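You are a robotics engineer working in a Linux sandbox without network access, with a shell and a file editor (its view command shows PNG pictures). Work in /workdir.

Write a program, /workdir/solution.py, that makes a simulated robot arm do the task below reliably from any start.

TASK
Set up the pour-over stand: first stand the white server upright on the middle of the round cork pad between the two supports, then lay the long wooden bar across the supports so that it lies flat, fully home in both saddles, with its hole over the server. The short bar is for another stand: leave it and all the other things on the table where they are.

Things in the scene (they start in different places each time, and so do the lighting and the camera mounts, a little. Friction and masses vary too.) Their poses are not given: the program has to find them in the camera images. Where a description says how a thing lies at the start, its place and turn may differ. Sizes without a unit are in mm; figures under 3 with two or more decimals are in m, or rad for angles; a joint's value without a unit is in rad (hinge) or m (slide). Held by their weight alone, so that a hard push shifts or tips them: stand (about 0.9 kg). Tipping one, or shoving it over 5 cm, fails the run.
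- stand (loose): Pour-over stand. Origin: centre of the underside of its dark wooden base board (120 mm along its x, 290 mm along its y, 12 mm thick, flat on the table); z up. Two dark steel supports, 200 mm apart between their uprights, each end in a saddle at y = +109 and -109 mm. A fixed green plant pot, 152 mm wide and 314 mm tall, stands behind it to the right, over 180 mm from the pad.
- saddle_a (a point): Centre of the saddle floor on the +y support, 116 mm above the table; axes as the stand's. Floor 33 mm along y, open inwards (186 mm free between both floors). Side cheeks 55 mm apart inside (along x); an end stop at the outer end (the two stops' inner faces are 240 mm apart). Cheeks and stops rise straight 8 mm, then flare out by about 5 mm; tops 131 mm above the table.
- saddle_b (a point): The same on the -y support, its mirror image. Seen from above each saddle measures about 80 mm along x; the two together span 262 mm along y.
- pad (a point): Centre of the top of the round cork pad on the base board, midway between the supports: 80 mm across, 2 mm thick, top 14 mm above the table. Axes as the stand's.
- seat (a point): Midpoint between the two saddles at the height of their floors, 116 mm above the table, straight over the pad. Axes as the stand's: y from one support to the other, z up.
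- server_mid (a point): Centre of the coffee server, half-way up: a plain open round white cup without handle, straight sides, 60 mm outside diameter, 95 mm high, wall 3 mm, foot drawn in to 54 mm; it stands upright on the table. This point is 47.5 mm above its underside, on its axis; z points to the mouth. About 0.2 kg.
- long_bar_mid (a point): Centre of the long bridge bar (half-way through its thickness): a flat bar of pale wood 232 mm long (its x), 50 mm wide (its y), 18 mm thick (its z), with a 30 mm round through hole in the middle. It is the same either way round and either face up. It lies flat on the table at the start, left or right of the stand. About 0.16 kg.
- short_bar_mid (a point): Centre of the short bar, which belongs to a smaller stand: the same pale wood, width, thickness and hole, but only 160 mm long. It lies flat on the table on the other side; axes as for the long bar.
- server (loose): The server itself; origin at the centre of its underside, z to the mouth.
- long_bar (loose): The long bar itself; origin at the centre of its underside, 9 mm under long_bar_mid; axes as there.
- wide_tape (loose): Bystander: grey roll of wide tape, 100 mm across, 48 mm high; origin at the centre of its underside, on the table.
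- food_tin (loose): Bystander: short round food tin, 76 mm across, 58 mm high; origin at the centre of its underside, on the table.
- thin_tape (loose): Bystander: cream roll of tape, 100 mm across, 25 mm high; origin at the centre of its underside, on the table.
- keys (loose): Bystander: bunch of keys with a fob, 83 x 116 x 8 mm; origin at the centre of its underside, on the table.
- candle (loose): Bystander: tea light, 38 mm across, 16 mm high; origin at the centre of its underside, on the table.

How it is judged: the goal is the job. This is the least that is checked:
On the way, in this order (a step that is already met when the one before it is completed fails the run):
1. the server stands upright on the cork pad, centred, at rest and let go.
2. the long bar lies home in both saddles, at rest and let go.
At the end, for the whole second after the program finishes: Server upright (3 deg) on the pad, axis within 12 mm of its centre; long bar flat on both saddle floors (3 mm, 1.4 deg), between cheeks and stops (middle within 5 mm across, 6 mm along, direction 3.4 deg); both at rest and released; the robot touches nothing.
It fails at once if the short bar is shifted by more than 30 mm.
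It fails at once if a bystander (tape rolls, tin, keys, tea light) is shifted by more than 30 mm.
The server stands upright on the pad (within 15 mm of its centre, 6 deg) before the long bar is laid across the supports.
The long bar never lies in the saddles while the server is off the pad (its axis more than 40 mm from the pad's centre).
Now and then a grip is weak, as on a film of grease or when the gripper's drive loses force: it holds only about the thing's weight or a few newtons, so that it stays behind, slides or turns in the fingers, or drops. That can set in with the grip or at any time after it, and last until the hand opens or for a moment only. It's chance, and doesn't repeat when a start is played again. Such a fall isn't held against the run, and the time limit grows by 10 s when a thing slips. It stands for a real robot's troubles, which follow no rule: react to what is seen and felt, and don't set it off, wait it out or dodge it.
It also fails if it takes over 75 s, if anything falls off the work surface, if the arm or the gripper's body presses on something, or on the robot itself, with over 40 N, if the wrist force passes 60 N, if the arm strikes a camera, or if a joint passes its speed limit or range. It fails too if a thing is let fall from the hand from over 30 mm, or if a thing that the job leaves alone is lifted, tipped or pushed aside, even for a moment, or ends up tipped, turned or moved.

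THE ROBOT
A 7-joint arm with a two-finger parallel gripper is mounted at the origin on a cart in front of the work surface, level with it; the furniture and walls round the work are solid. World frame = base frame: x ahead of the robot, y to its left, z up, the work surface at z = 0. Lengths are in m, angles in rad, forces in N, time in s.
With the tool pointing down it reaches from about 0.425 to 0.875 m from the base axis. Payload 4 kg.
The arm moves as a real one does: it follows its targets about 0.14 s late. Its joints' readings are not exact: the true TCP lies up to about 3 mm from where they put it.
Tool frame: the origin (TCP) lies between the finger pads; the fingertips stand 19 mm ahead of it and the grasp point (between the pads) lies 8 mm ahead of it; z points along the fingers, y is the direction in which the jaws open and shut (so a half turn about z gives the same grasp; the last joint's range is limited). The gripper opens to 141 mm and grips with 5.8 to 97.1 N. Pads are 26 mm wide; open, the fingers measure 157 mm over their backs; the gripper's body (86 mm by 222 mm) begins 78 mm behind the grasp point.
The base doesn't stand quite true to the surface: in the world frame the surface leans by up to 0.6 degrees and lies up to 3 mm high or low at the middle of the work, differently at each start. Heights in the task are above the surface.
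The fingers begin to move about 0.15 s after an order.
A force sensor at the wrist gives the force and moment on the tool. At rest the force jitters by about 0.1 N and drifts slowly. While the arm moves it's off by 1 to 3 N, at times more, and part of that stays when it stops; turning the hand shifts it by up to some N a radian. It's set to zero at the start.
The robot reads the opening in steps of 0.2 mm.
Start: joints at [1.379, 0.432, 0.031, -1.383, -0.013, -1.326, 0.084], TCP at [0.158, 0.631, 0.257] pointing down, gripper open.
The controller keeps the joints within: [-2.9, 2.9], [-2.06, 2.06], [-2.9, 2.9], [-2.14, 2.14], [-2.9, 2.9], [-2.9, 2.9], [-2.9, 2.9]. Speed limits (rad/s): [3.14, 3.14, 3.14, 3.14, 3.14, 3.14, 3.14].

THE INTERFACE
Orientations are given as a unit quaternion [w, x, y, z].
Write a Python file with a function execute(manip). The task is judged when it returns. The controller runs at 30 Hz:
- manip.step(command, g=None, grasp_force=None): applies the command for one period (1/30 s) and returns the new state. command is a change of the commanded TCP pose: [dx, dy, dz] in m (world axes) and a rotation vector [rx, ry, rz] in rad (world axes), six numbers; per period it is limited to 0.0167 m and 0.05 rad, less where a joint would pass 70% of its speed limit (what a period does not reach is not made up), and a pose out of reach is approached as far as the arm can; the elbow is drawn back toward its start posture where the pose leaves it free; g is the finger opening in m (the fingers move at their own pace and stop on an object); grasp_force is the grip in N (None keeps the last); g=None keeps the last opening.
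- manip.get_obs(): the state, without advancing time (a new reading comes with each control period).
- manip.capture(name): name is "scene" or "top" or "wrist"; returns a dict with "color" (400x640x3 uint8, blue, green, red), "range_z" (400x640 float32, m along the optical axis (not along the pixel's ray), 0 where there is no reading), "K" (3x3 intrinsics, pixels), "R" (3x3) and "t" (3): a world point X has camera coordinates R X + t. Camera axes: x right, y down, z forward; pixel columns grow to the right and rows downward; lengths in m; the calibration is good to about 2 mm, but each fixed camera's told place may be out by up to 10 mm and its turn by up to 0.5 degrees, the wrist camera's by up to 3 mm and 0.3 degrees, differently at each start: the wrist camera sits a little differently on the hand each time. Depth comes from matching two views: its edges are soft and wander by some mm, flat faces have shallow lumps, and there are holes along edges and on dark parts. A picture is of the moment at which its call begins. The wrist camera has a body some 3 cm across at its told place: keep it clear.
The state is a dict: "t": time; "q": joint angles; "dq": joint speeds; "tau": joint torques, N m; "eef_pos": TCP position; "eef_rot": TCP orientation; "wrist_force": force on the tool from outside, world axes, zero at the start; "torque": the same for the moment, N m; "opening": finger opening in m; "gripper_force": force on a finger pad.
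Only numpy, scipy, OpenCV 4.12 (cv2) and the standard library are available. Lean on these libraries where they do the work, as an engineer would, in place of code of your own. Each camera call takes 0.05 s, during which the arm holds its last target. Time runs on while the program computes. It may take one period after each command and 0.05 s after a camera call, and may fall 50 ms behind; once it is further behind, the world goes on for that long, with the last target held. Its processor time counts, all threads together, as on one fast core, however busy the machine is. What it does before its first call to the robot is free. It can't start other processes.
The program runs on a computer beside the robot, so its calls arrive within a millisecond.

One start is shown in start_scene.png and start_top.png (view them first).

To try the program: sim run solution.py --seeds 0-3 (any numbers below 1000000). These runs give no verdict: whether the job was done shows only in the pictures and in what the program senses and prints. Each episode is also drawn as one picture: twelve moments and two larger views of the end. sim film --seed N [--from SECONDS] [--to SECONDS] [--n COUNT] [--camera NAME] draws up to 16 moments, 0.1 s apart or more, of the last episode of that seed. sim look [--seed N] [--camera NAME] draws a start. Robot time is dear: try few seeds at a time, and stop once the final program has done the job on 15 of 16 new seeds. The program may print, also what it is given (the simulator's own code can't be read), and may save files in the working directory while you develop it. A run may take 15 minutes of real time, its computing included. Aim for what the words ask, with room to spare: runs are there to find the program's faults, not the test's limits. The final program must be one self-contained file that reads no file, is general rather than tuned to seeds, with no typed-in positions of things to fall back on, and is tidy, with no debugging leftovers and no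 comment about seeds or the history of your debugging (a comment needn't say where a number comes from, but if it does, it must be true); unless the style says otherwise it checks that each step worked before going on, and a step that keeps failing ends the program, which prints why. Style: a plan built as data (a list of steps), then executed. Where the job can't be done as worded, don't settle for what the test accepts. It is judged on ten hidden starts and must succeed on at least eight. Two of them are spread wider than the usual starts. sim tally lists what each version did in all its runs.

```bash
cd /workdir; ls -la; sim --help; nproc; python3 -V
```

View /workdir/start_scene.png

View /workdir/start_top.png

```text
total 660
drwxr-xr-x  3 agent agent   4096 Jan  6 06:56 .
drwxr-xr-x 23 root  root    4096 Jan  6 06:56 ..
drwxr-xr-x  2 agent agent   4096 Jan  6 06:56 pics
-rw-r--r--  1 agent agent 354461 Jan  1  1970 start_scene.png
-rw-r--r--  1 agent agent 304335 Jan  1  1970 start_top.png
usage: sim [-h] {run,look,film,tally} ...

positional arguments:
  {run,look,film,tally}

options:
  -h, --help            show this help message and exit
4
Python 3.13.15
```

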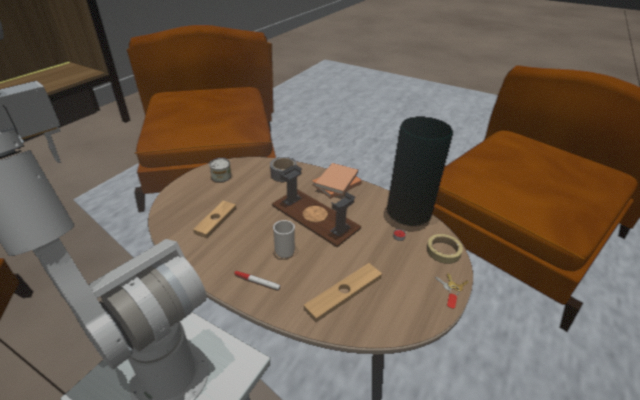

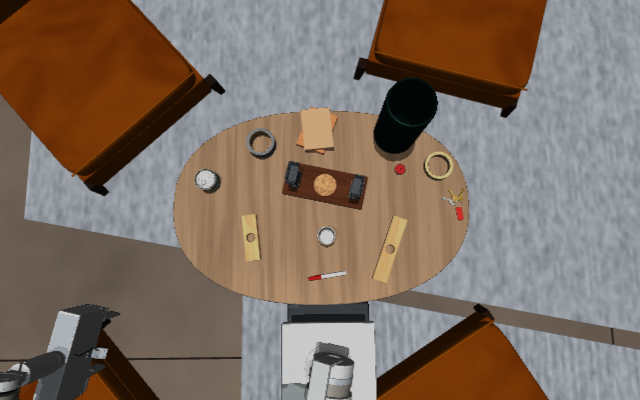

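```bash
cd /workdir; for c in run look film tally; do sim $c --help; done; sim look --seed 1; sim look --seed 2 --camera top; sim look --seed 2 --camera wrist; ls pics
```

```text
usage: sim run [-h] [--seeds SEEDS] [--film] program

positional arguments:
  program

options:
  -h, --help     show this help message and exit
  --seeds SEEDS
  --film
usage: sim look [-h] [--seed SEED] [--camera CAMERA]

options:
  -h, --help       show this help message and exit
  --seed SEED
  --camera CAMERA
usage: sim film [-h] [--seed SEED] [--from START] [--to STOP] [--n N]
                [--camera CAMERA]

options:
  -h, --help       show this help message and exit
  --seed SEED
  --from START
  --to STOP
  --n N
  --camera CAMERA
usage: sim tally [-h] [program]

positional arguments:
  program

options:
  -h, --help  show this help message and exit
picture: /workdir/pics/look_1.png
picture: /workdir/pics/look_2.png
picture: /workdir/pics/look_3.png
look_1.png
look_2.png
look_3.png
```

View /workdir/pics/look_1.png

View /workdir/pics/look_2.png

View /workdir/pics/look_3.png

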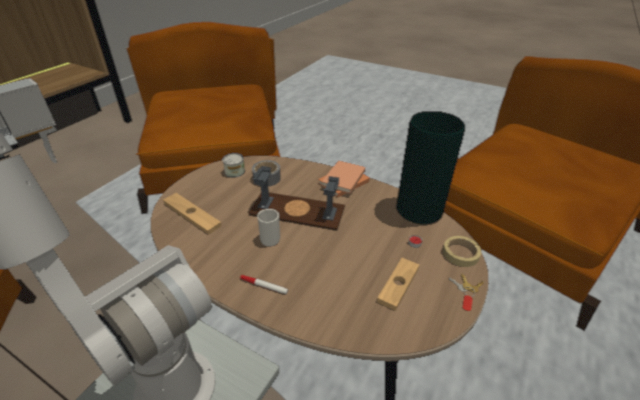

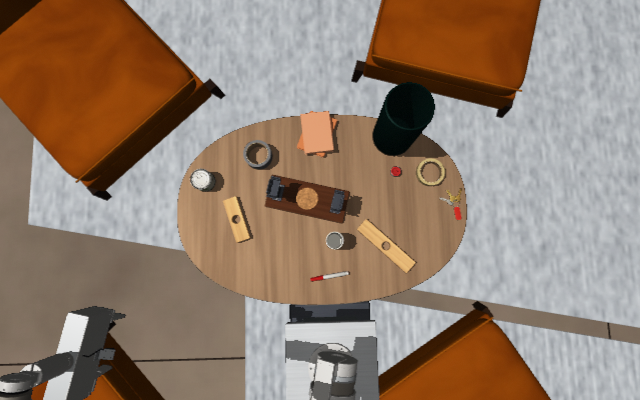

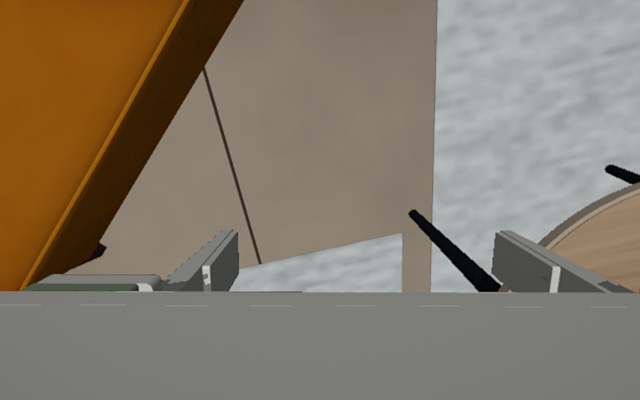

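```bash
cd /workdir; mkdir -p d; cat > probe.py <<'E'
import numpy as np, pickle
from scipy.spatial.transform import Rotation as Ro
def execute(m):
    np.set_printoptions(precision=4,suppress=True)
    o=m.get_obs(); print(o)
    D={}
    for n in ("top","scene","wrist"):
        c=m.capture(n); D[n]=c
        print(n,c['K'],c['R'],-c['R'].T@c['t'])
    D['obs']=o
    q=o['eef_rot']; R=Ro.from_quat([*q[1:],q[0]]).as_matrix(); print(R)
    c=D['wrist']; print('cam in tool',R.T@(-c['R'].T@c['t']-o['eef_pos']),R.T@c['R'].T)
    pickle.dump(D,open('d/p0.pkl','wb'))
E
sim run probe.py --seeds 0
for s in 3 4 5 6 7 8 9 10 11; do sim look --seed $s --camera top; done
python3 -c "
import cv2,numpy as np
I=[cv2.imread(f'pics/look_{i}.png')[70:320,160:490] for i in range(4,13)]
cv2.imwrite('d/m.png',cv2.resize(np.vstack([np.hstack(I[i:i+3]) for i in (0,3,6)]),None,fx=1.5,fy=1.5))"
```

View /workdir/d/m.png

```text
seed 0: ran (1.45 s)
  peaks (forces smoothed over 0.04 s; joint_speed as a share of its limit): {'wrist_N': 0.02, 'joint_speed': 0.0}
  printed:
    {'t': 0.0, 'q': array([ 1.3772,  0.4325,  0.0343, -1.3834, -0.0132, -1.3235,  0.0858]), 'dq': array([-0.001 , -0.0008, -0.0008,  0.0006, -0.0001,  0.001 ,  0.0003]), 'tau': array([ -0.052 , -44.438 ,  -1.9284,  18.7504,  -1.6352,  -0.1235,
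             0.0238]), 'eef_pos': array([0.1568, 0.6319, 0.2573]), 'eef_rot': array([-0.0014,  0.7882,  0.6154,  0.0004]), 'wrist_force': array([0., 0., 0.]), 'torque': array([-0.0022, -0.0014, -0.0033]), 'gripper_force': 0.0, 'opening': 0.14048000000000002}
    top [[391.8744   0.     324.811 ]
     [  0.     391.8744 199.3858]
     [  0.       0.       1.    ]] [[-0.0002 -1.     -0.0039]
     [-0.9915  0.0007 -0.1298]
     [ 0.1298  0.0038 -0.9915]] [0.4242 0.0146 1.4022]
    scene [[394.6048   0.     313.9815]
     [  0.     394.6048 197.5768]
     [  0.       0.       1.    ]] [[ 0.4901 -0.871  -0.0347]
     [-0.5488 -0.2774 -0.7886]
     [ 0.6773  0.4055 -0.6139]] [-0.2188 -0.4828  0.8076]
    wrist [[374.1945   0.     320.699 ]
     [  0.     374.1945 205.8574]
     [  0.       0.       1.    ]] [[ 0.9698 -0.2438 -0.0023]
     [-0.2378 -0.9483  0.2103]
     [-0.0535 -0.2034 -0.9776]] [0.1494 0.7009 0.435 ]
    [[ 0.2426  0.9701 -0.0011]
     [ 0.9701 -0.2426  0.0026]
     [ 0.0023 -0.0017 -1.    ]]
    cam in tool [ 0.0656 -0.0242 -0.1775] [[-0.0012 -0.9772 -0.2125]
     [ 1.     -0.0011 -0.0008]
     [ 0.0006 -0.2125  0.9772]]
1 run
picture: /workdir/pics/look_4.png
picture: /workdir/pics/look_5.png
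picture: /workdir/pics/look_6.png
picture: /workdir/pics/look_7.png
picture: /workdir/pics/look_8.png
picture: /workdir/pics/look_9.png
picture: /workdir/pics/look_10.png
picture: /workdir/pics/look_11.png
picture: /workdir/pics/look_12.png
```

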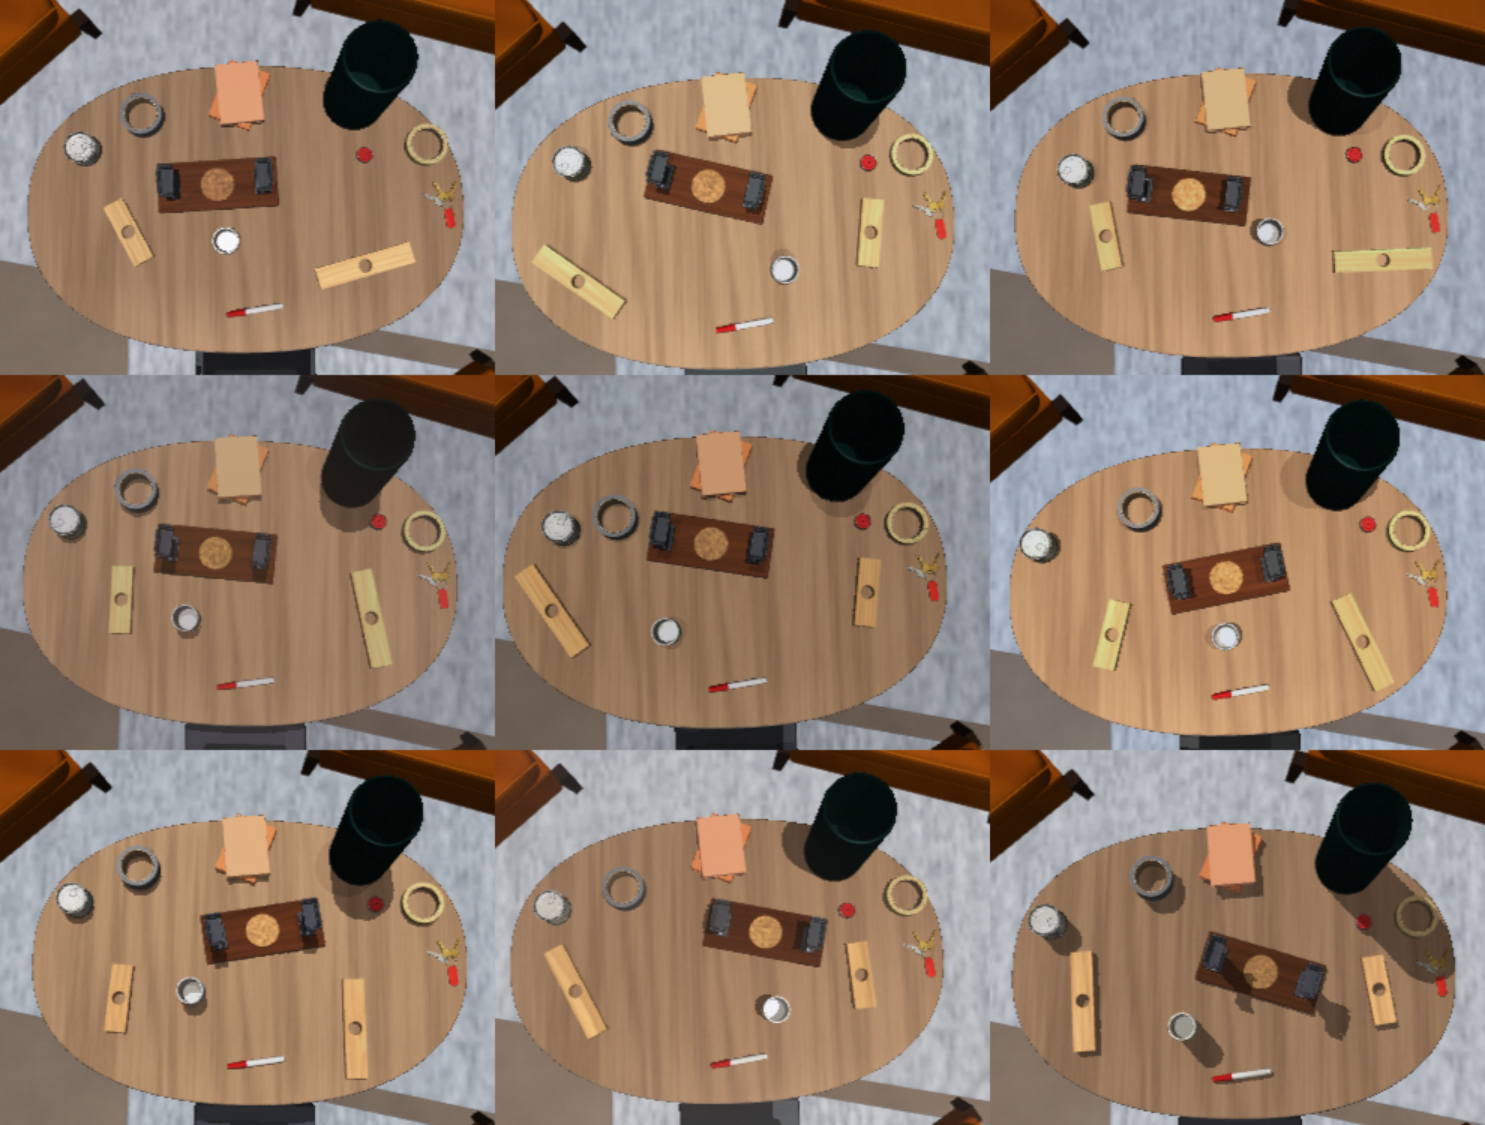

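```bash
cd /workdir; cat > v.py <<'E'
import numpy as np,cv2,pickle
def cloud(c):
    v,u=np.mgrid[:400,:640];z=c['range_z'];K=c['K']
    P=np.dstack([(u-K[0,2])/K[0,0]*z,(v-K[1,2])/K[1,1]*z,z])
    return (P-c['t'])@c['R']
def hv(c,lo=-.02,hi=.14):
    P=cloud(c);h=cv2.applyColorMap(np.clip((P[...,2]-lo)/(hi-lo)*255,0,255).astype('u1'),cv2.COLORMAP_TURBO);h[c['range_z']==0]=0
    return h
if __name__=='__main__':
    D=pickle.load(open('d/p0.pkl','rb'))
    a=np.hstack([D['top']['color'][70:320,160:490],hv(D['top'])[70:320,160:490]])
    b=np.hstack([D['scene']['color'][110:360,150:480],hv(D['scene'])[110:360,150:480]])
    cv2.imwrite('d/m.png',cv2.resize(np.vstack([a,b]),None,fx=2.4,fy=2.4,interpolation=0))
E
python3 v.py
```

View /workdir/d/m.png

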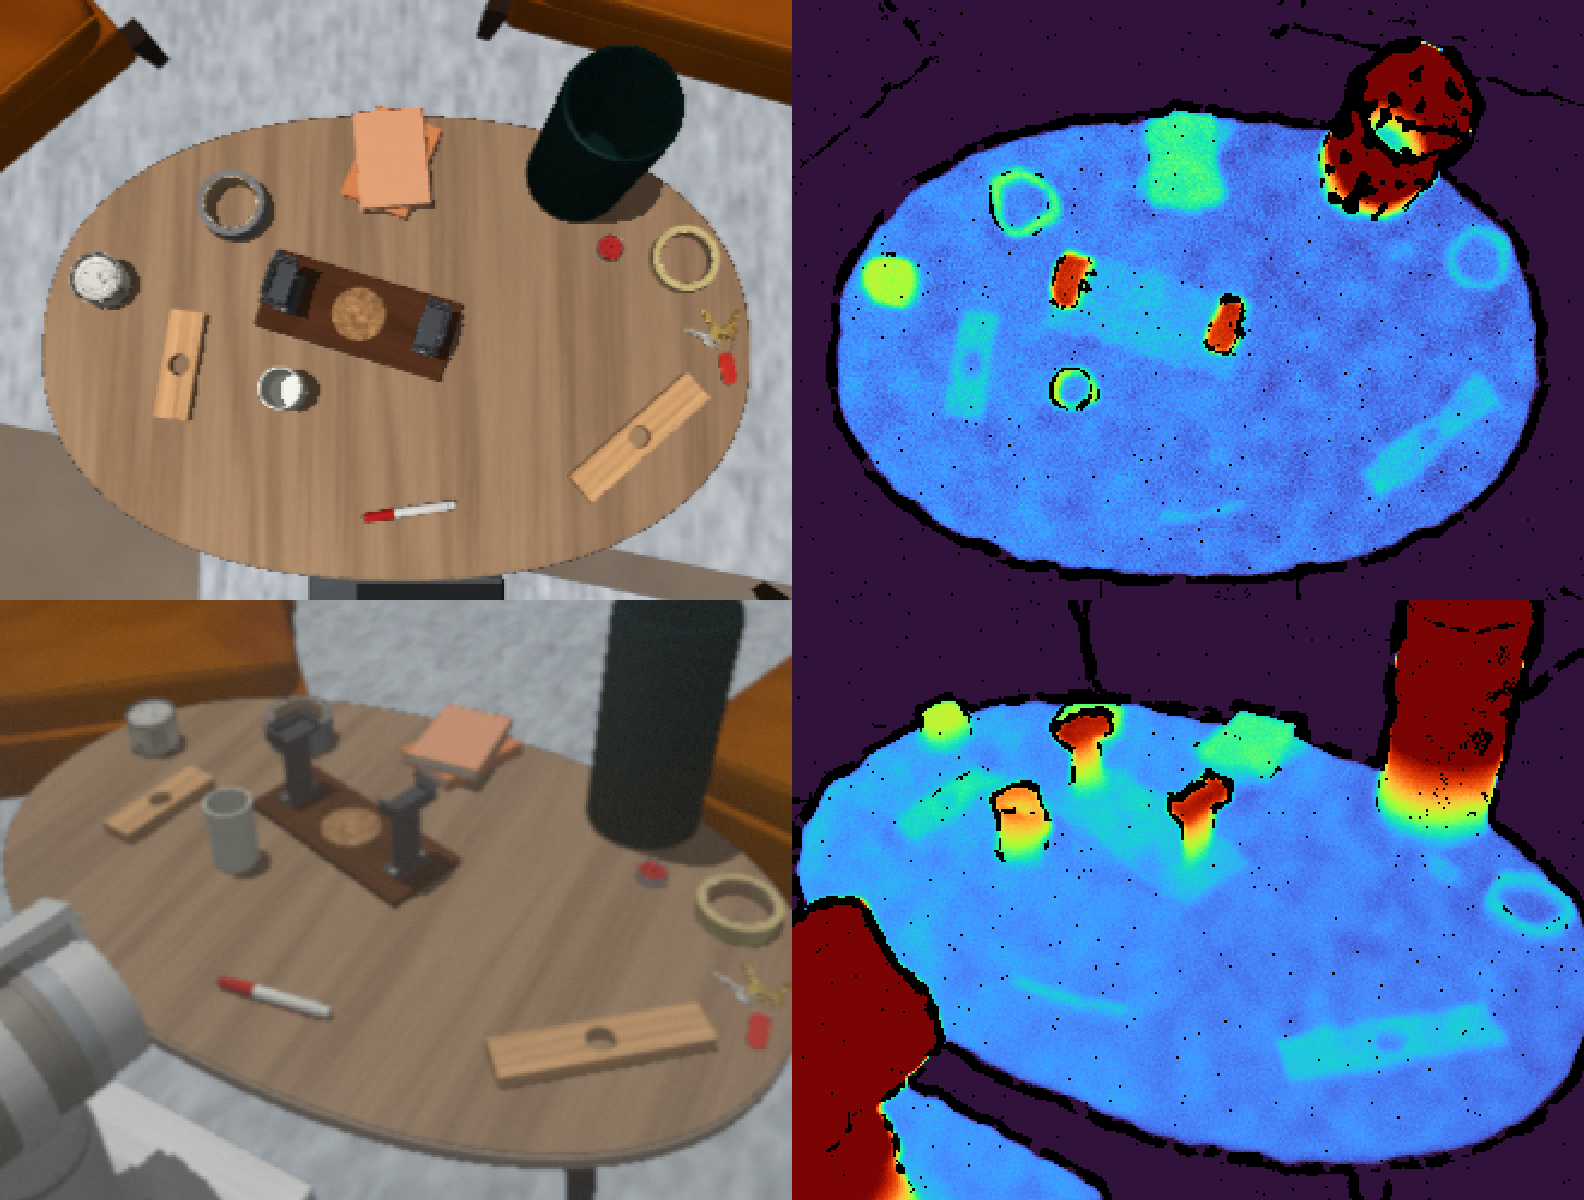

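```bash
cd /workdir; cat > probe.py <<'E'
import numpy as np, pickle, cv2, time
from scipy.spatial.transform import Rotation as Ro
def cloud(c):
    v,u=np.mgrid[:400,:640];z=c['range_z'];K=c['K']
    P=np.dstack([(u-K[0,2])/K[0,0]*z,(v-K[1,2])/K[1,1]*z,z])
    return (P-c['t'])@c['R']
def coarse(c):
    P=cloud(c);ok=(c['range_z']>0)&(P[...,0]>.27)&(P[...,0]<1)&(abs(P[...,1])<.6)
    Q=P[ok&(abs(P[...,2])<.03)][::5];A=np.c_[Q[:,:2],np.ones(len(Q))];k=np.ones(len(Q),bool)
    for t in(.01,.006,.004,.004):
        w=np.linalg.lstsq(A[k],Q[k,2],rcond=None)[0];k=abs(A@w-Q[:,2])<t
    H=P[...,2]-P[...,:2]@w[:2]-w[2]
    def bl(lo,hi,cl=3):
        m=(ok&(H>lo)&(H<hi)).astype('u1');n,L=cv2.connectedComponents(cv2.morphologyEx(m,cv2.MORPH_CLOSE,np.ones((cl,cl))))
        for i in range(1,n):
            s=(L==i)&(m>0)
            if s.sum()>15:
                (x,y),(a,b),an=cv2.minAreaRect(P[s][:,:2].astype('f4'))
                if a<b:a,b,an=b,a,an+90
                yield np.array([x,y]),a,b,np.radians(an),np.percentile(H[s],90),s.sum()
    S=[b for b in bl(.1,1) if b[4]<.145 and b[1]>.055 and b[2]<.06]
    a,b=min(((a,b) for a in S for b in S if a[0][1]>b[0][1]),key=lambda p:abs(np.linalg.norm(p[0][0]-p[1][0])-.225))
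    d=a[0]-b[0];st=((a[0]+b[0])/2,np.arctan2(d[1],d[0])-np.pi/2)
    B=min((b for b in bl(.01,1) if b[4]<.03),key=lambda b:abs(b[1]-.232)+abs(b[2]-.05))
    C=min((b for b in bl(.035,1,7)),key=lambda b:abs(b[1]-.06)+abs(b[2]-.06)+abs(b[4]-.085))
    print(w,st,B,C)
    return st,B,C
def execute(m):
    np.set_printoptions(precision=4,suppress=True)
    o=m.get_obs()
    D={n:m.capture(n) for n in ("top","scene")}
    st,B,C=coarse(D['top'])
    def rot(o): q=o['eef_rot'];return Ro.from_quat([*q[1:],q[0]])
    def go(p,yaw,name=None):
        R1=Ro.from_euler('z',yaw)*Ro.from_euler('x',np.pi)
        o=m.get_obs();p0=o['eef_pos'];rv=(R1*rot(o).inv()).as_rotvec();d=np.array(p)-p0
        n=int(max(np.linalg.norm(d)/.014,np.linalg.norm(rv)/.045,6)*1.57)+1
        s=np.diff(.5-.5*np.cos(np.linspace(0,np.pi,n+1)))
        for a in s:o=m.step(np.r_[d*a,rv*a])
        E=[]
        for i in range(14):o=m.step(np.zeros(6));E.append(np.linalg.norm(o['eef_pos']-p)*1e3)
        print(name,round(o['t'],2),np.round(E,1)[::2],(R1*rot(o).inv()).as_rotvec(),o['q'],o['wrist_force'])
        if name:D[name]=m.capture('wrist');D[name]['obs']=o
    def look(xy,z,yaw,name):
        c,s=np.cos(yaw),np.sin(yaw);off=.0656-.05*(z+.1775)
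        go([xy[0]-c*off-s*.024,xy[1]-s*off+c*.024,z],yaw,name)
    go([.45,.35,.33],.7)
    go([.55,0,.36],0,'survey')
    look(st[0],.22,st[1],'st0')
    look(st[0],.27,st[1]+np.pi/2,'st90')
    look(C[0],.17,0,'cup')
    az=np.arctan2(B[0][1],B[0][0]);y=az+(B[3]-az+np.pi/2)%np.pi-np.pi/2
    look(B[0],.2,y,'bar')
    pickle.dump(D,open(f'd/p{int(abs(st[0][0])*1e4)}.pkl','wb'))
E
sim run probe.py --seeds 11,6 || sim run probe.py --seeds 10-11; ls d pics
```

```text
seed 11: ran (12.18 s)
  peaks (forces smoothed over 0.04 s; joint_speed as a share of its limit): {'wrist_N': 3.78, 'joint_speed': 0.64}
  printed:
    [-0.0025 -0.0051  0.0019] (array([ 0.542 , -0.0429]), np.float64(-0.2708678181634139)) (array([0.4637, 0.372 ]), 0.23535849153995514, 0.05782170221209526, np.float64(0.12724891616399642), np.float64(0.020928700670044844), np.int64(794)) (array([0.4039, 0.1478]), 0.055959366261959076, 0.04937419667840004, np.float64(0.14939784438369696), np.float64(0.04703141967778545), np.int64(52))
    None 2.13 [3.1 4.8 4.2 2.7 1.8 1.3 1.1] [ 0.005   0.0009 -0.0029] [ 0.8842  0.2903 -0.1831 -1.4333  0.0483 -1.4253 -0.0014] [-0.468   0.1458  0.2387]
    survey 3.97 [4.4 5.4 4.4 2.6 1.3 0.7 0.9] [ 0.0008 -0.0014  0.0005] [ 0.3222  0.2696 -0.3063 -1.4057  0.0799 -1.4799  0.0194] [-0.4634  0.7839 -0.2242]
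    st0 5.05 [16.6  8.1  4.8  3.2  2.2  1.3  1. ] [-0.0001  0.0027  0.002 ] [ 0.3161  0.2434 -0.2825 -1.7603  0.0738 -1.1455  0.2842] [-0.7978  0.7323  0.0336]
    st90 7.4 [4.3 3.7 3.  2.4 2.  1.7 1.6] [ 0.0023 -0.0003 -0.0029] [-0.0005  0.1811 -0.067  -1.7011  0.0103 -1.26   -1.3724] [-0.1934  0.1044  0.0217]
    cup 9.45 [6.7 6.1 5.3 4.  2.9 2.  1.3] [0.0001 0.0017 0.0031] [ 0.57    0.0384  0.0014 -2.1085 -0.0013 -0.9933  0.5752] [-0.6691  0.8395  0.2009]
    bar 10.83 [8.9 5.1 4.9 4.5 3.1 1.6 0.7] [ 0.0005 -0.0002 -0.0013] [ 0.7546  0.3093  0.1066 -1.6987 -0.036  -1.136   0.7428] [-0.8237  0.6531  0.0621]
seed 6: ran (14.65 s)
  peaks (forces smoothed over 0.04 s; joint_speed as a share of its limit): {'wrist_N': 3.46, 'joint_speed': 0.56}
  printed:
    [-0.0042 -0.0024  0.0157] (array([0.6241, 0.0757]), np.float64(-0.07611967896279848)) (array([ 0.4618, -0.3003]), 0.2460690438747406, 0.07873806357383728, np.float64(0.3393628559937576), np.float64(0.02099003963607089), np.int64(792)) (array([0.6839, 0.4324]), 0.07500415295362473, 0.06029942259192467, np.float64(0.8078553358685687), np.float64(0.05668728273040292), np.int64(305))
    None 2.13 [5.4 8.  7.6 6.2 5.2 4.2 3.7] [-0.0009  0.0019 -0.0021] [ 0.8837  0.2895 -0.1833 -1.427   0.052  -1.4278 -0.0016] [ 1.3752 -0.641   0.0338]
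    survey 4.0 [5.2 7.9 7.1 5.3 4.2 3.5 3.2] [ 0.001  -0.0013  0.003 ] [ 0.3169  0.273  -0.3029 -1.4012  0.0799 -1.4809  0.0202] [ 1.7248 -1.8303 -0.2465]
    st0 5.18 [17.7  9.3  5.9  4.2  3.7  3.5  3.5] [-0.0004  0.0017  0.005 ] [ 0.3857  0.3767 -0.1796 -1.5705  0.0707 -1.199   0.2739] [ 1.4806 -2.1361 -0.026 ]
    st90 7.53 [5.1 4.6 3.8 3.4 3.2 2.7 2. ] [ 0.0006 -0.0005  0.0003] [ 0.0799  0.3204  0.0741 -1.5151 -0.0247 -1.3076 -1.3377] [ 0.4548 -0.212  -0.0329]
    cup 9.82 [5.8 5.7 5.3 4.8 3.9 3.  2.5] [-0.0011  0.0024  0.0007] [ 0.6884  0.7506 -0.0053 -1.0567  0.003  -1.3317  0.6845] [ 1.6156 -1.8655  0.1415]
    bar 13.3 [2.7 2.3 1.8 1.3 1.4 1.6 1.8] [ 0.0012 -0.0013 -0.002 ] [-0.325   0.2574 -0.24   -1.7941  0.0661 -1.0985 -0.9288] [ 1.6342 -1.4117 -0.048 ]
seed 6 drawn, picture: /workdir/pics/film_3_6.png
seed 11 drawn, picture: /workdir/pics/film_3_11.png
2 run
d:
m.png
p0.pkl
p5420.pkl
p6240.pkl

pics:
film_3_11.png
film_3_6.png
look_1.png
look_10.png
look_11.png
look_12.png
look_2.png
look_3.png
look_4.png
look_5.png
look_6.png
look_7.png
look_8.png
look_9.png
```

```bash
cd /workdir; cat > v2.py <<'E'
from v import *
import sys
D=pickle.load(open(sys.argv[1],'rb'))
cv2.imwrite(sys.argv[2],np.vstack([np.hstack([D[n]['color'],hv(D[n])])[:300] for n in ('survey','st0','st90','cup','bar')]))
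E
python3 v2.py d/p5420.pkl d/m.png; python3 v2.py d/p6240.pkl d/m2.png
```

View /workdir/d/m.png

View /workdir/d/m2.png

View /workdir/pics/film_3_11.png

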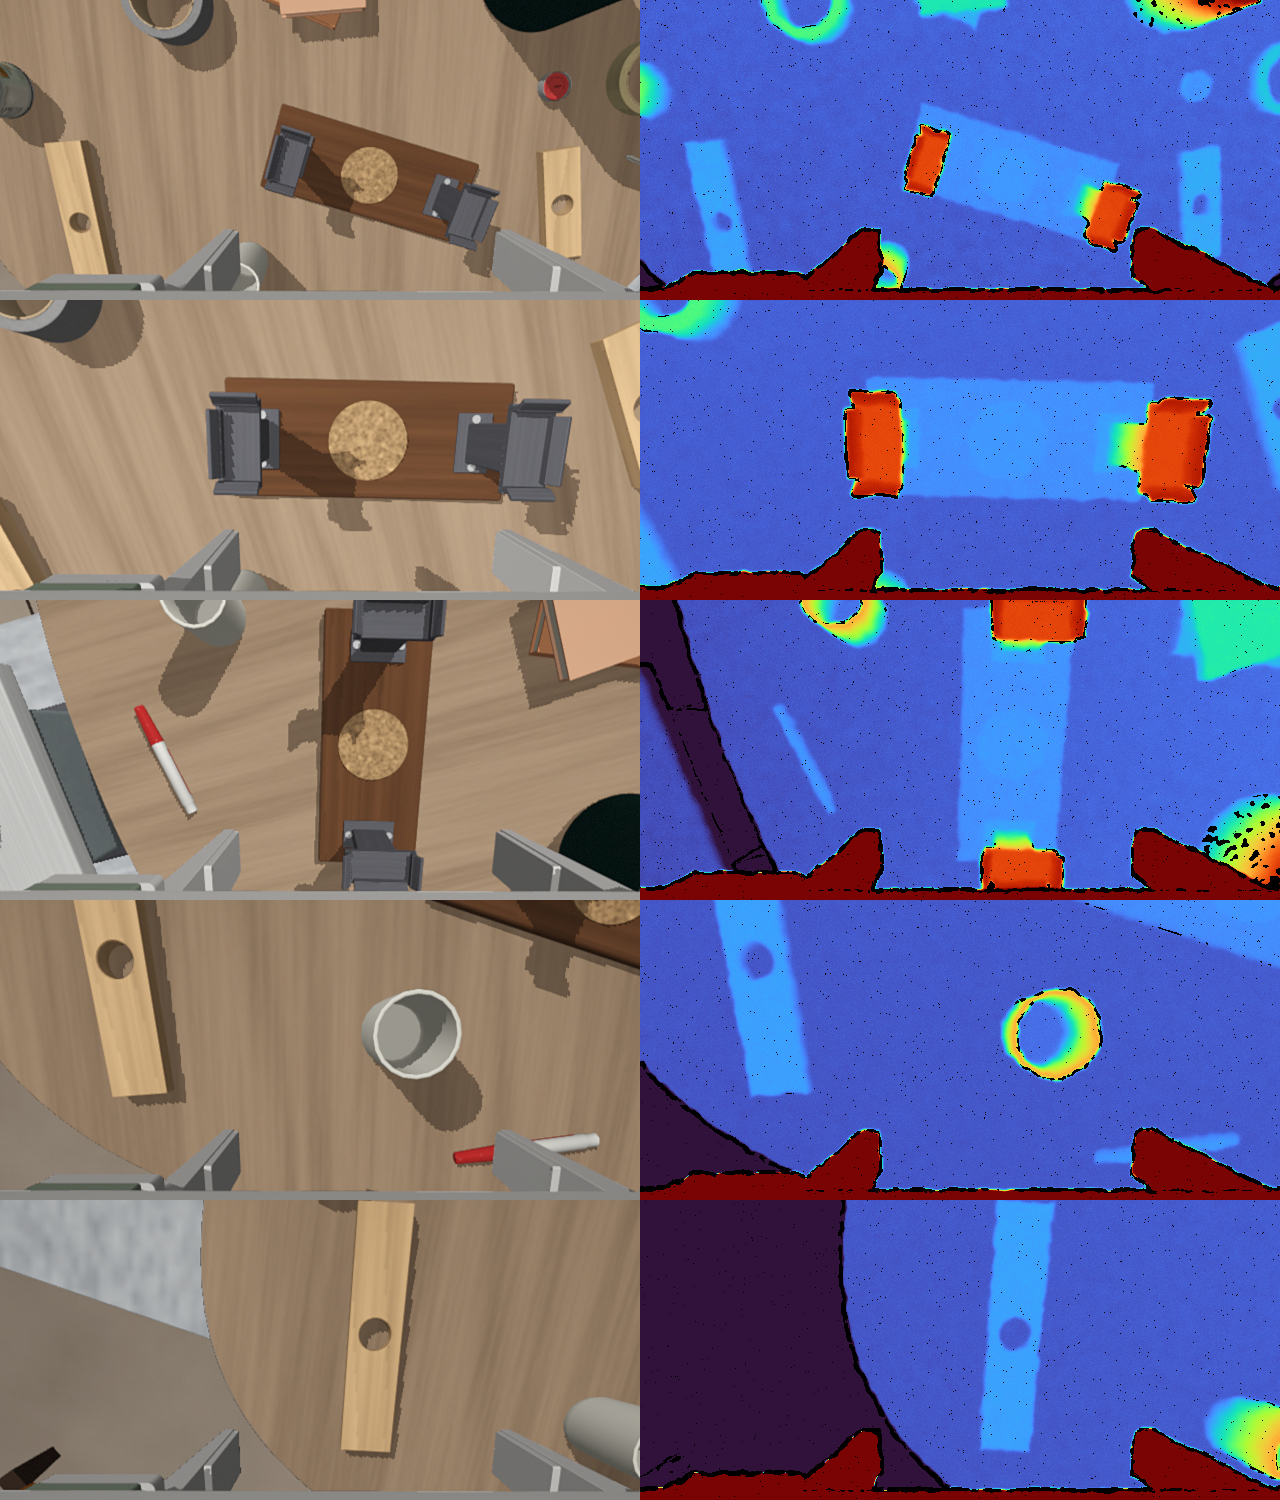

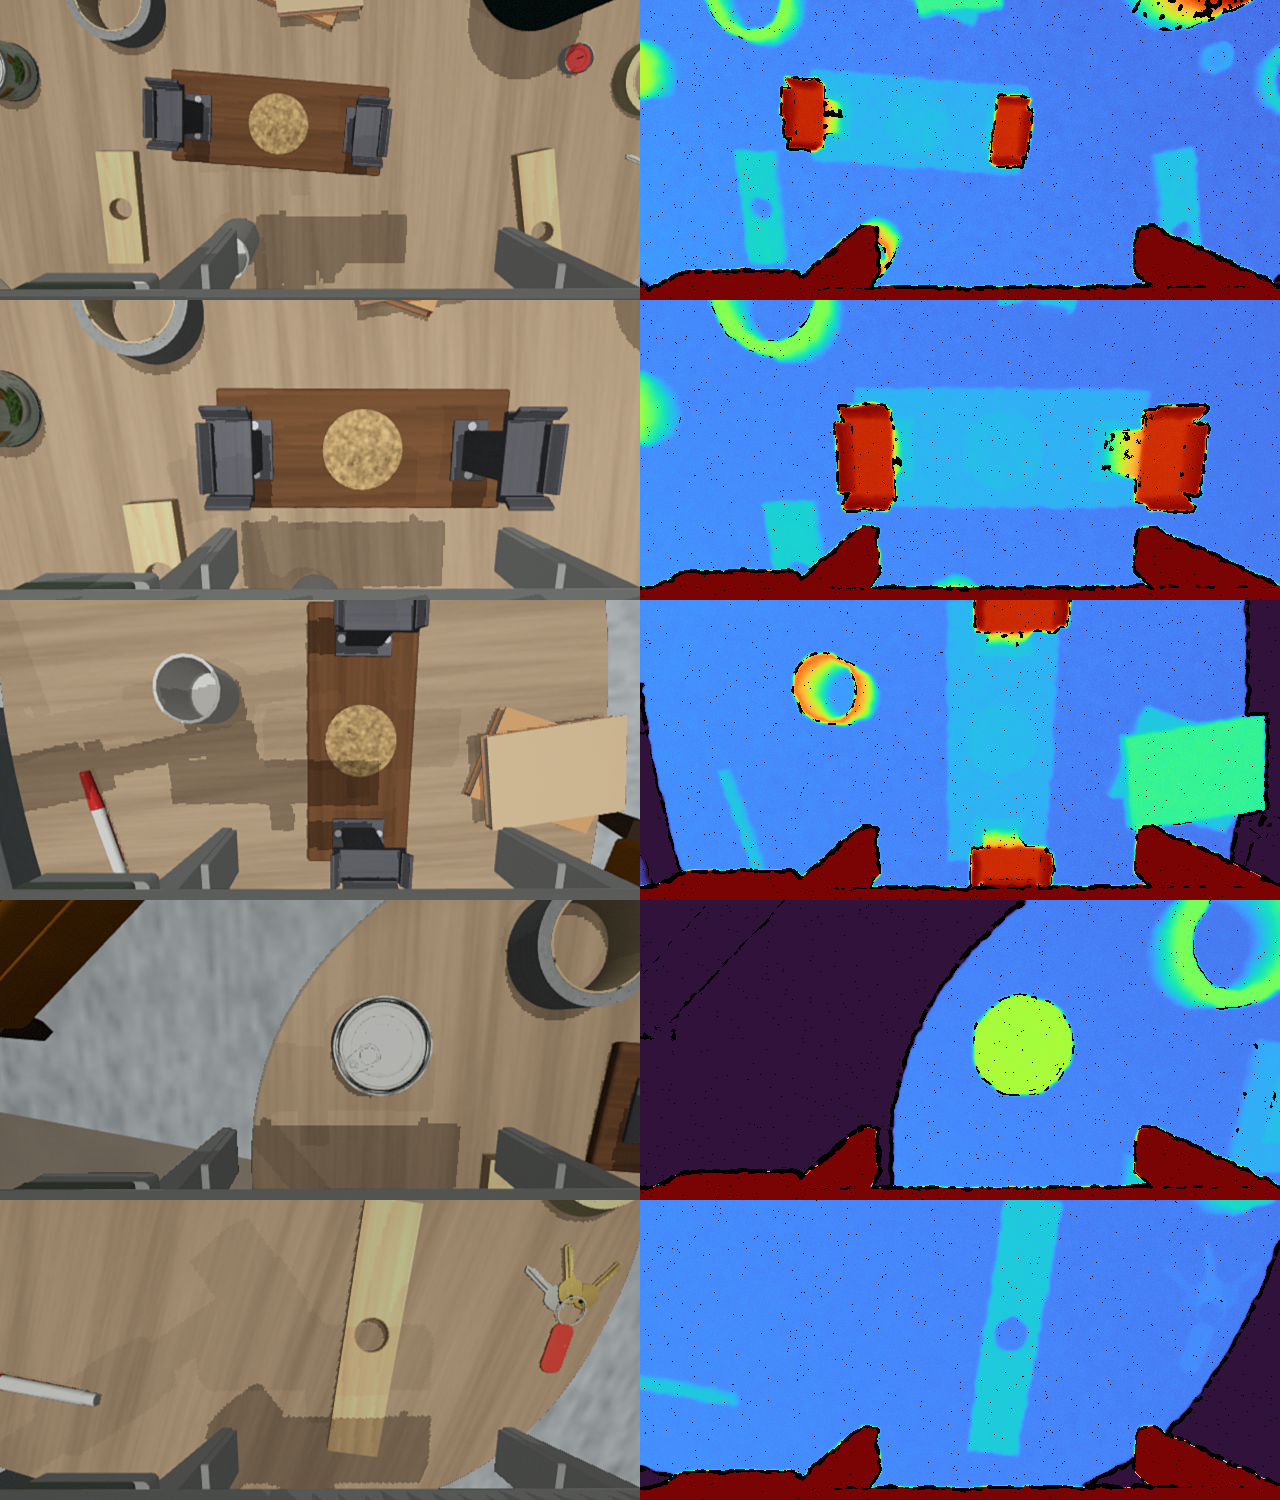

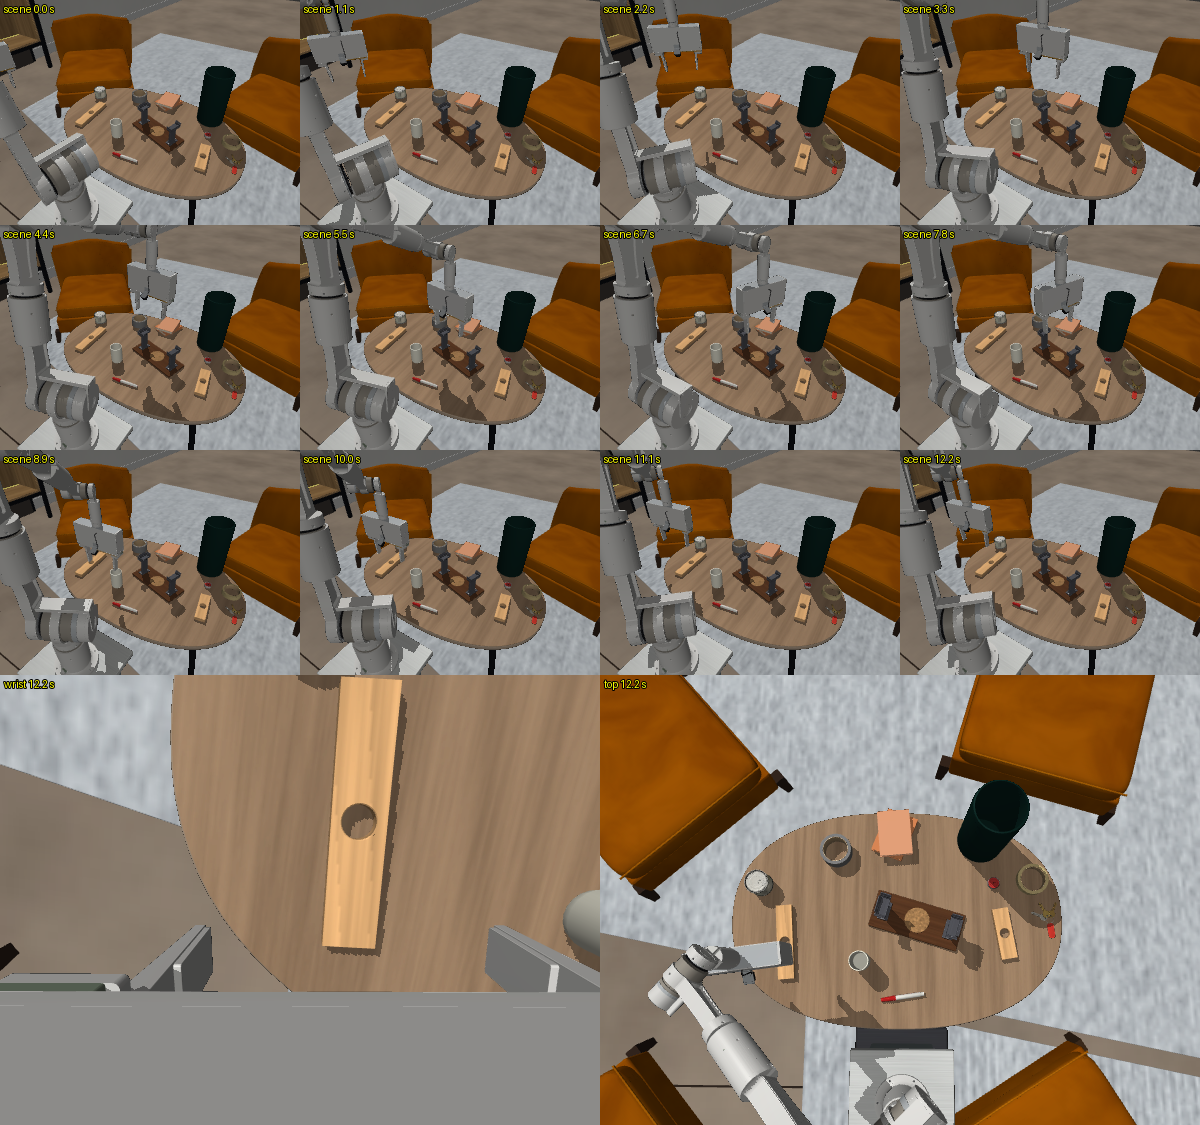

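```bash
cd /workdir; cat > a.py <<'E'
from v import *
np.set_printoptions(precision=4,suppress=True)
for f in ('d/p5420.pkl','d/p6240.pkl'):
    D=pickle.load(open(f,'rb'))
    for n,c in D.items():
        P=cloud(c);ok=(c['range_z']>0)&(P[...,0]>.27)&(P[...,0]<1)&(abs(P[...,1])<.6)
        Q=P[ok&(abs(P[...,2])<.03)][::5];A=np.c_[Q[:,:2]-[.55,0],np.ones(len(Q))];k=np.ones(len(Q),bool)
        for t in(.008,.005,.003,.003,.002):
            w=np.linalg.lstsq(A[k],Q[k,2],rcond=None)[0];k=abs(A@w-Q[:,2])<t
        H=P[...,2]-(P[...,:2]-[.55,0])@w[:2]-w[2]
        s=ok&(H>.105)&(H<.125)
        hb=ok&(H>.015)&(H<.022)
        print(n,'camz',(-c['R'].T@c['t'])[2].round(3),w,'rms',(A@w-Q[:,2])[k].std().round(4),k.mean().round(2),'floor',np.median(H[s]).round(4),np.median(H[hb]).round(4), c['K'][0])
        if 'obs' in c:
            from scipy.spatial.transform import Rotation as Ro
            o=c['obs'];q=o['eef_rot'];R=Ro.from_quat([*q[1:],q[0]]).as_matrix()
            print('     ',R.T@(-c['R'].T@c['t']-o['eef_pos']), 'mindepth',np.percentile(c['range_z'][c['range_z']>0],[0,1,5]))
D=pickle.load(open('d/p5420.pkl','rb'));c=D['bar'];o=c['obs'];q=o['eef_rot'];R=Ro.from_quat([*q[1:],q[0]]).as_matrix()
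T=(cloud(c)-o['eef_pos'])@R;s=(c['range_z']>0)&(T[...,2]<.04)
import matplotlib;matplotlib.use('Agg');import matplotlib.pyplot as p
f,a=p.subplots(2,figsize=(12,12));a[0].plot(T[s][:,1],-T[s][:,2],',');a[1].plot(T[s][:,1],T[s][:,0],',');[x.grid() for x in a];p.savefig('d/m.png')
E
python3 a.py
```

```text
top camz 1.388 [-0.0024 -0.0051  0.0006] rms 0.0011 0.33 floor 0.1142 0.0177 [391.8744   0.     324.811 ]
scene camz 0.821 [ 0.0028 -0.0051 -0.0093] rms 0.0011 0.4 floor 0.1162 0.0175 [394.6048   0.     313.9815]
survey camz 0.537 [ 0.0049 -0.0023 -0.0026] rms 0.0009 0.76 floor 0.1163 0.0177 [374.1945   0.     320.699 ]
      [ 0.0656 -0.0241 -0.1775] mindepth [0.0568 0.0595 0.0631]
st0 camz 0.398 [ 0.0039 -0.0021 -0.0027] rms 0.0008 0.75 floor 0.1164 0.0175 [374.1945   0.     320.699 ]
      [ 0.0656 -0.0242 -0.1775] mindepth [0.0568 0.0595 0.0632]
st90 camz 0.447 [ 0.0098 -0.0018 -0.0023] rms 0.0008 0.74 floor 0.1163 0.0168 [374.1945   0.     320.699 ]
      [ 0.0656 -0.0242 -0.1775] mindepth [0.0571 0.0595 0.0631]
cup camz 0.349 [ 0.0031 -0.0027 -0.0032] rms 0.0008 0.83 floor 0.1186 0.0179 [374.1945   0.     320.699 ]
      [ 0.0656 -0.0242 -0.1775] mindepth [0.057  0.0595 0.0632]
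bar camz 0.377 [ 0.002  -0.0031 -0.0028] rms 0.0008 0.84 floor 0.1156 0.0179 [374.1945   0.     320.699 ]
      [ 0.0656 -0.0242 -0.1775] mindepth [0.0571 0.0595 0.0631]
top camz 1.425 [-0.0045 -0.0021  0.0134] rms 0.0011 0.33 floor 0.1146 0.0175 [391.8744   0.     324.811 ]
scene camz 0.839 [-0.0028  0.0041  0.0092] rms 0.0011 0.45 floor 0.1168 0.0172 [394.6048   0.     313.9815]
survey camz 0.537 [-0.0062  0.0086  0.0066] rms 0.0009 0.76 floor 0.1163 0.0177 [374.1945   0.     320.699 ]
      [ 0.0656 -0.0242 -0.1775] mindepth [0.054  0.0564 0.0598]
st0 camz 0.399 [-0.0069  0.0086  0.0059] rms 0.0008 0.74 floor 0.1162 0.0175 [374.1945   0.     320.699 ]
      [ 0.0656 -0.0242 -0.1775] mindepth [0.0536 0.0564 0.0599]
st90 camz 0.447 [-0.0074  0.0037  0.0067] rms 0.0008 0.74 floor 0.1161 0.0171 [374.1945   0.     320.699 ]
      [ 0.0656 -0.0242 -0.1775] mindepth [0.0539 0.0564 0.0599]
cup camz 0.349 [-0.0093  0.008   0.0044] rms 0.0008 0.85 floor 0.1165 0.0176 [374.1945   0.     320.699 ]
      [ 0.0656 -0.0242 -0.1775] mindepth [0.0537 0.0564 0.0599]
bar camz 0.376 [-0.0051  0.0049  0.0076] rms 0.0008 0.86 floor 0.1141 0.0178 [374.1945   0.     320.699 ]
      [ 0.0656 -0.0242 -0.1775] mindepth [0.0536 0.0564 0.0599]
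Traceback (most recent call last):
  File "/workdir/a.py", line 20, in <module>
    import matplotlib;matplotlib.use('Agg');import matplotlib.pyplot as p
    ^^^^^^^^^^^^^^^^^
ModuleNotFoundError: No module named 'matplotlib'
```

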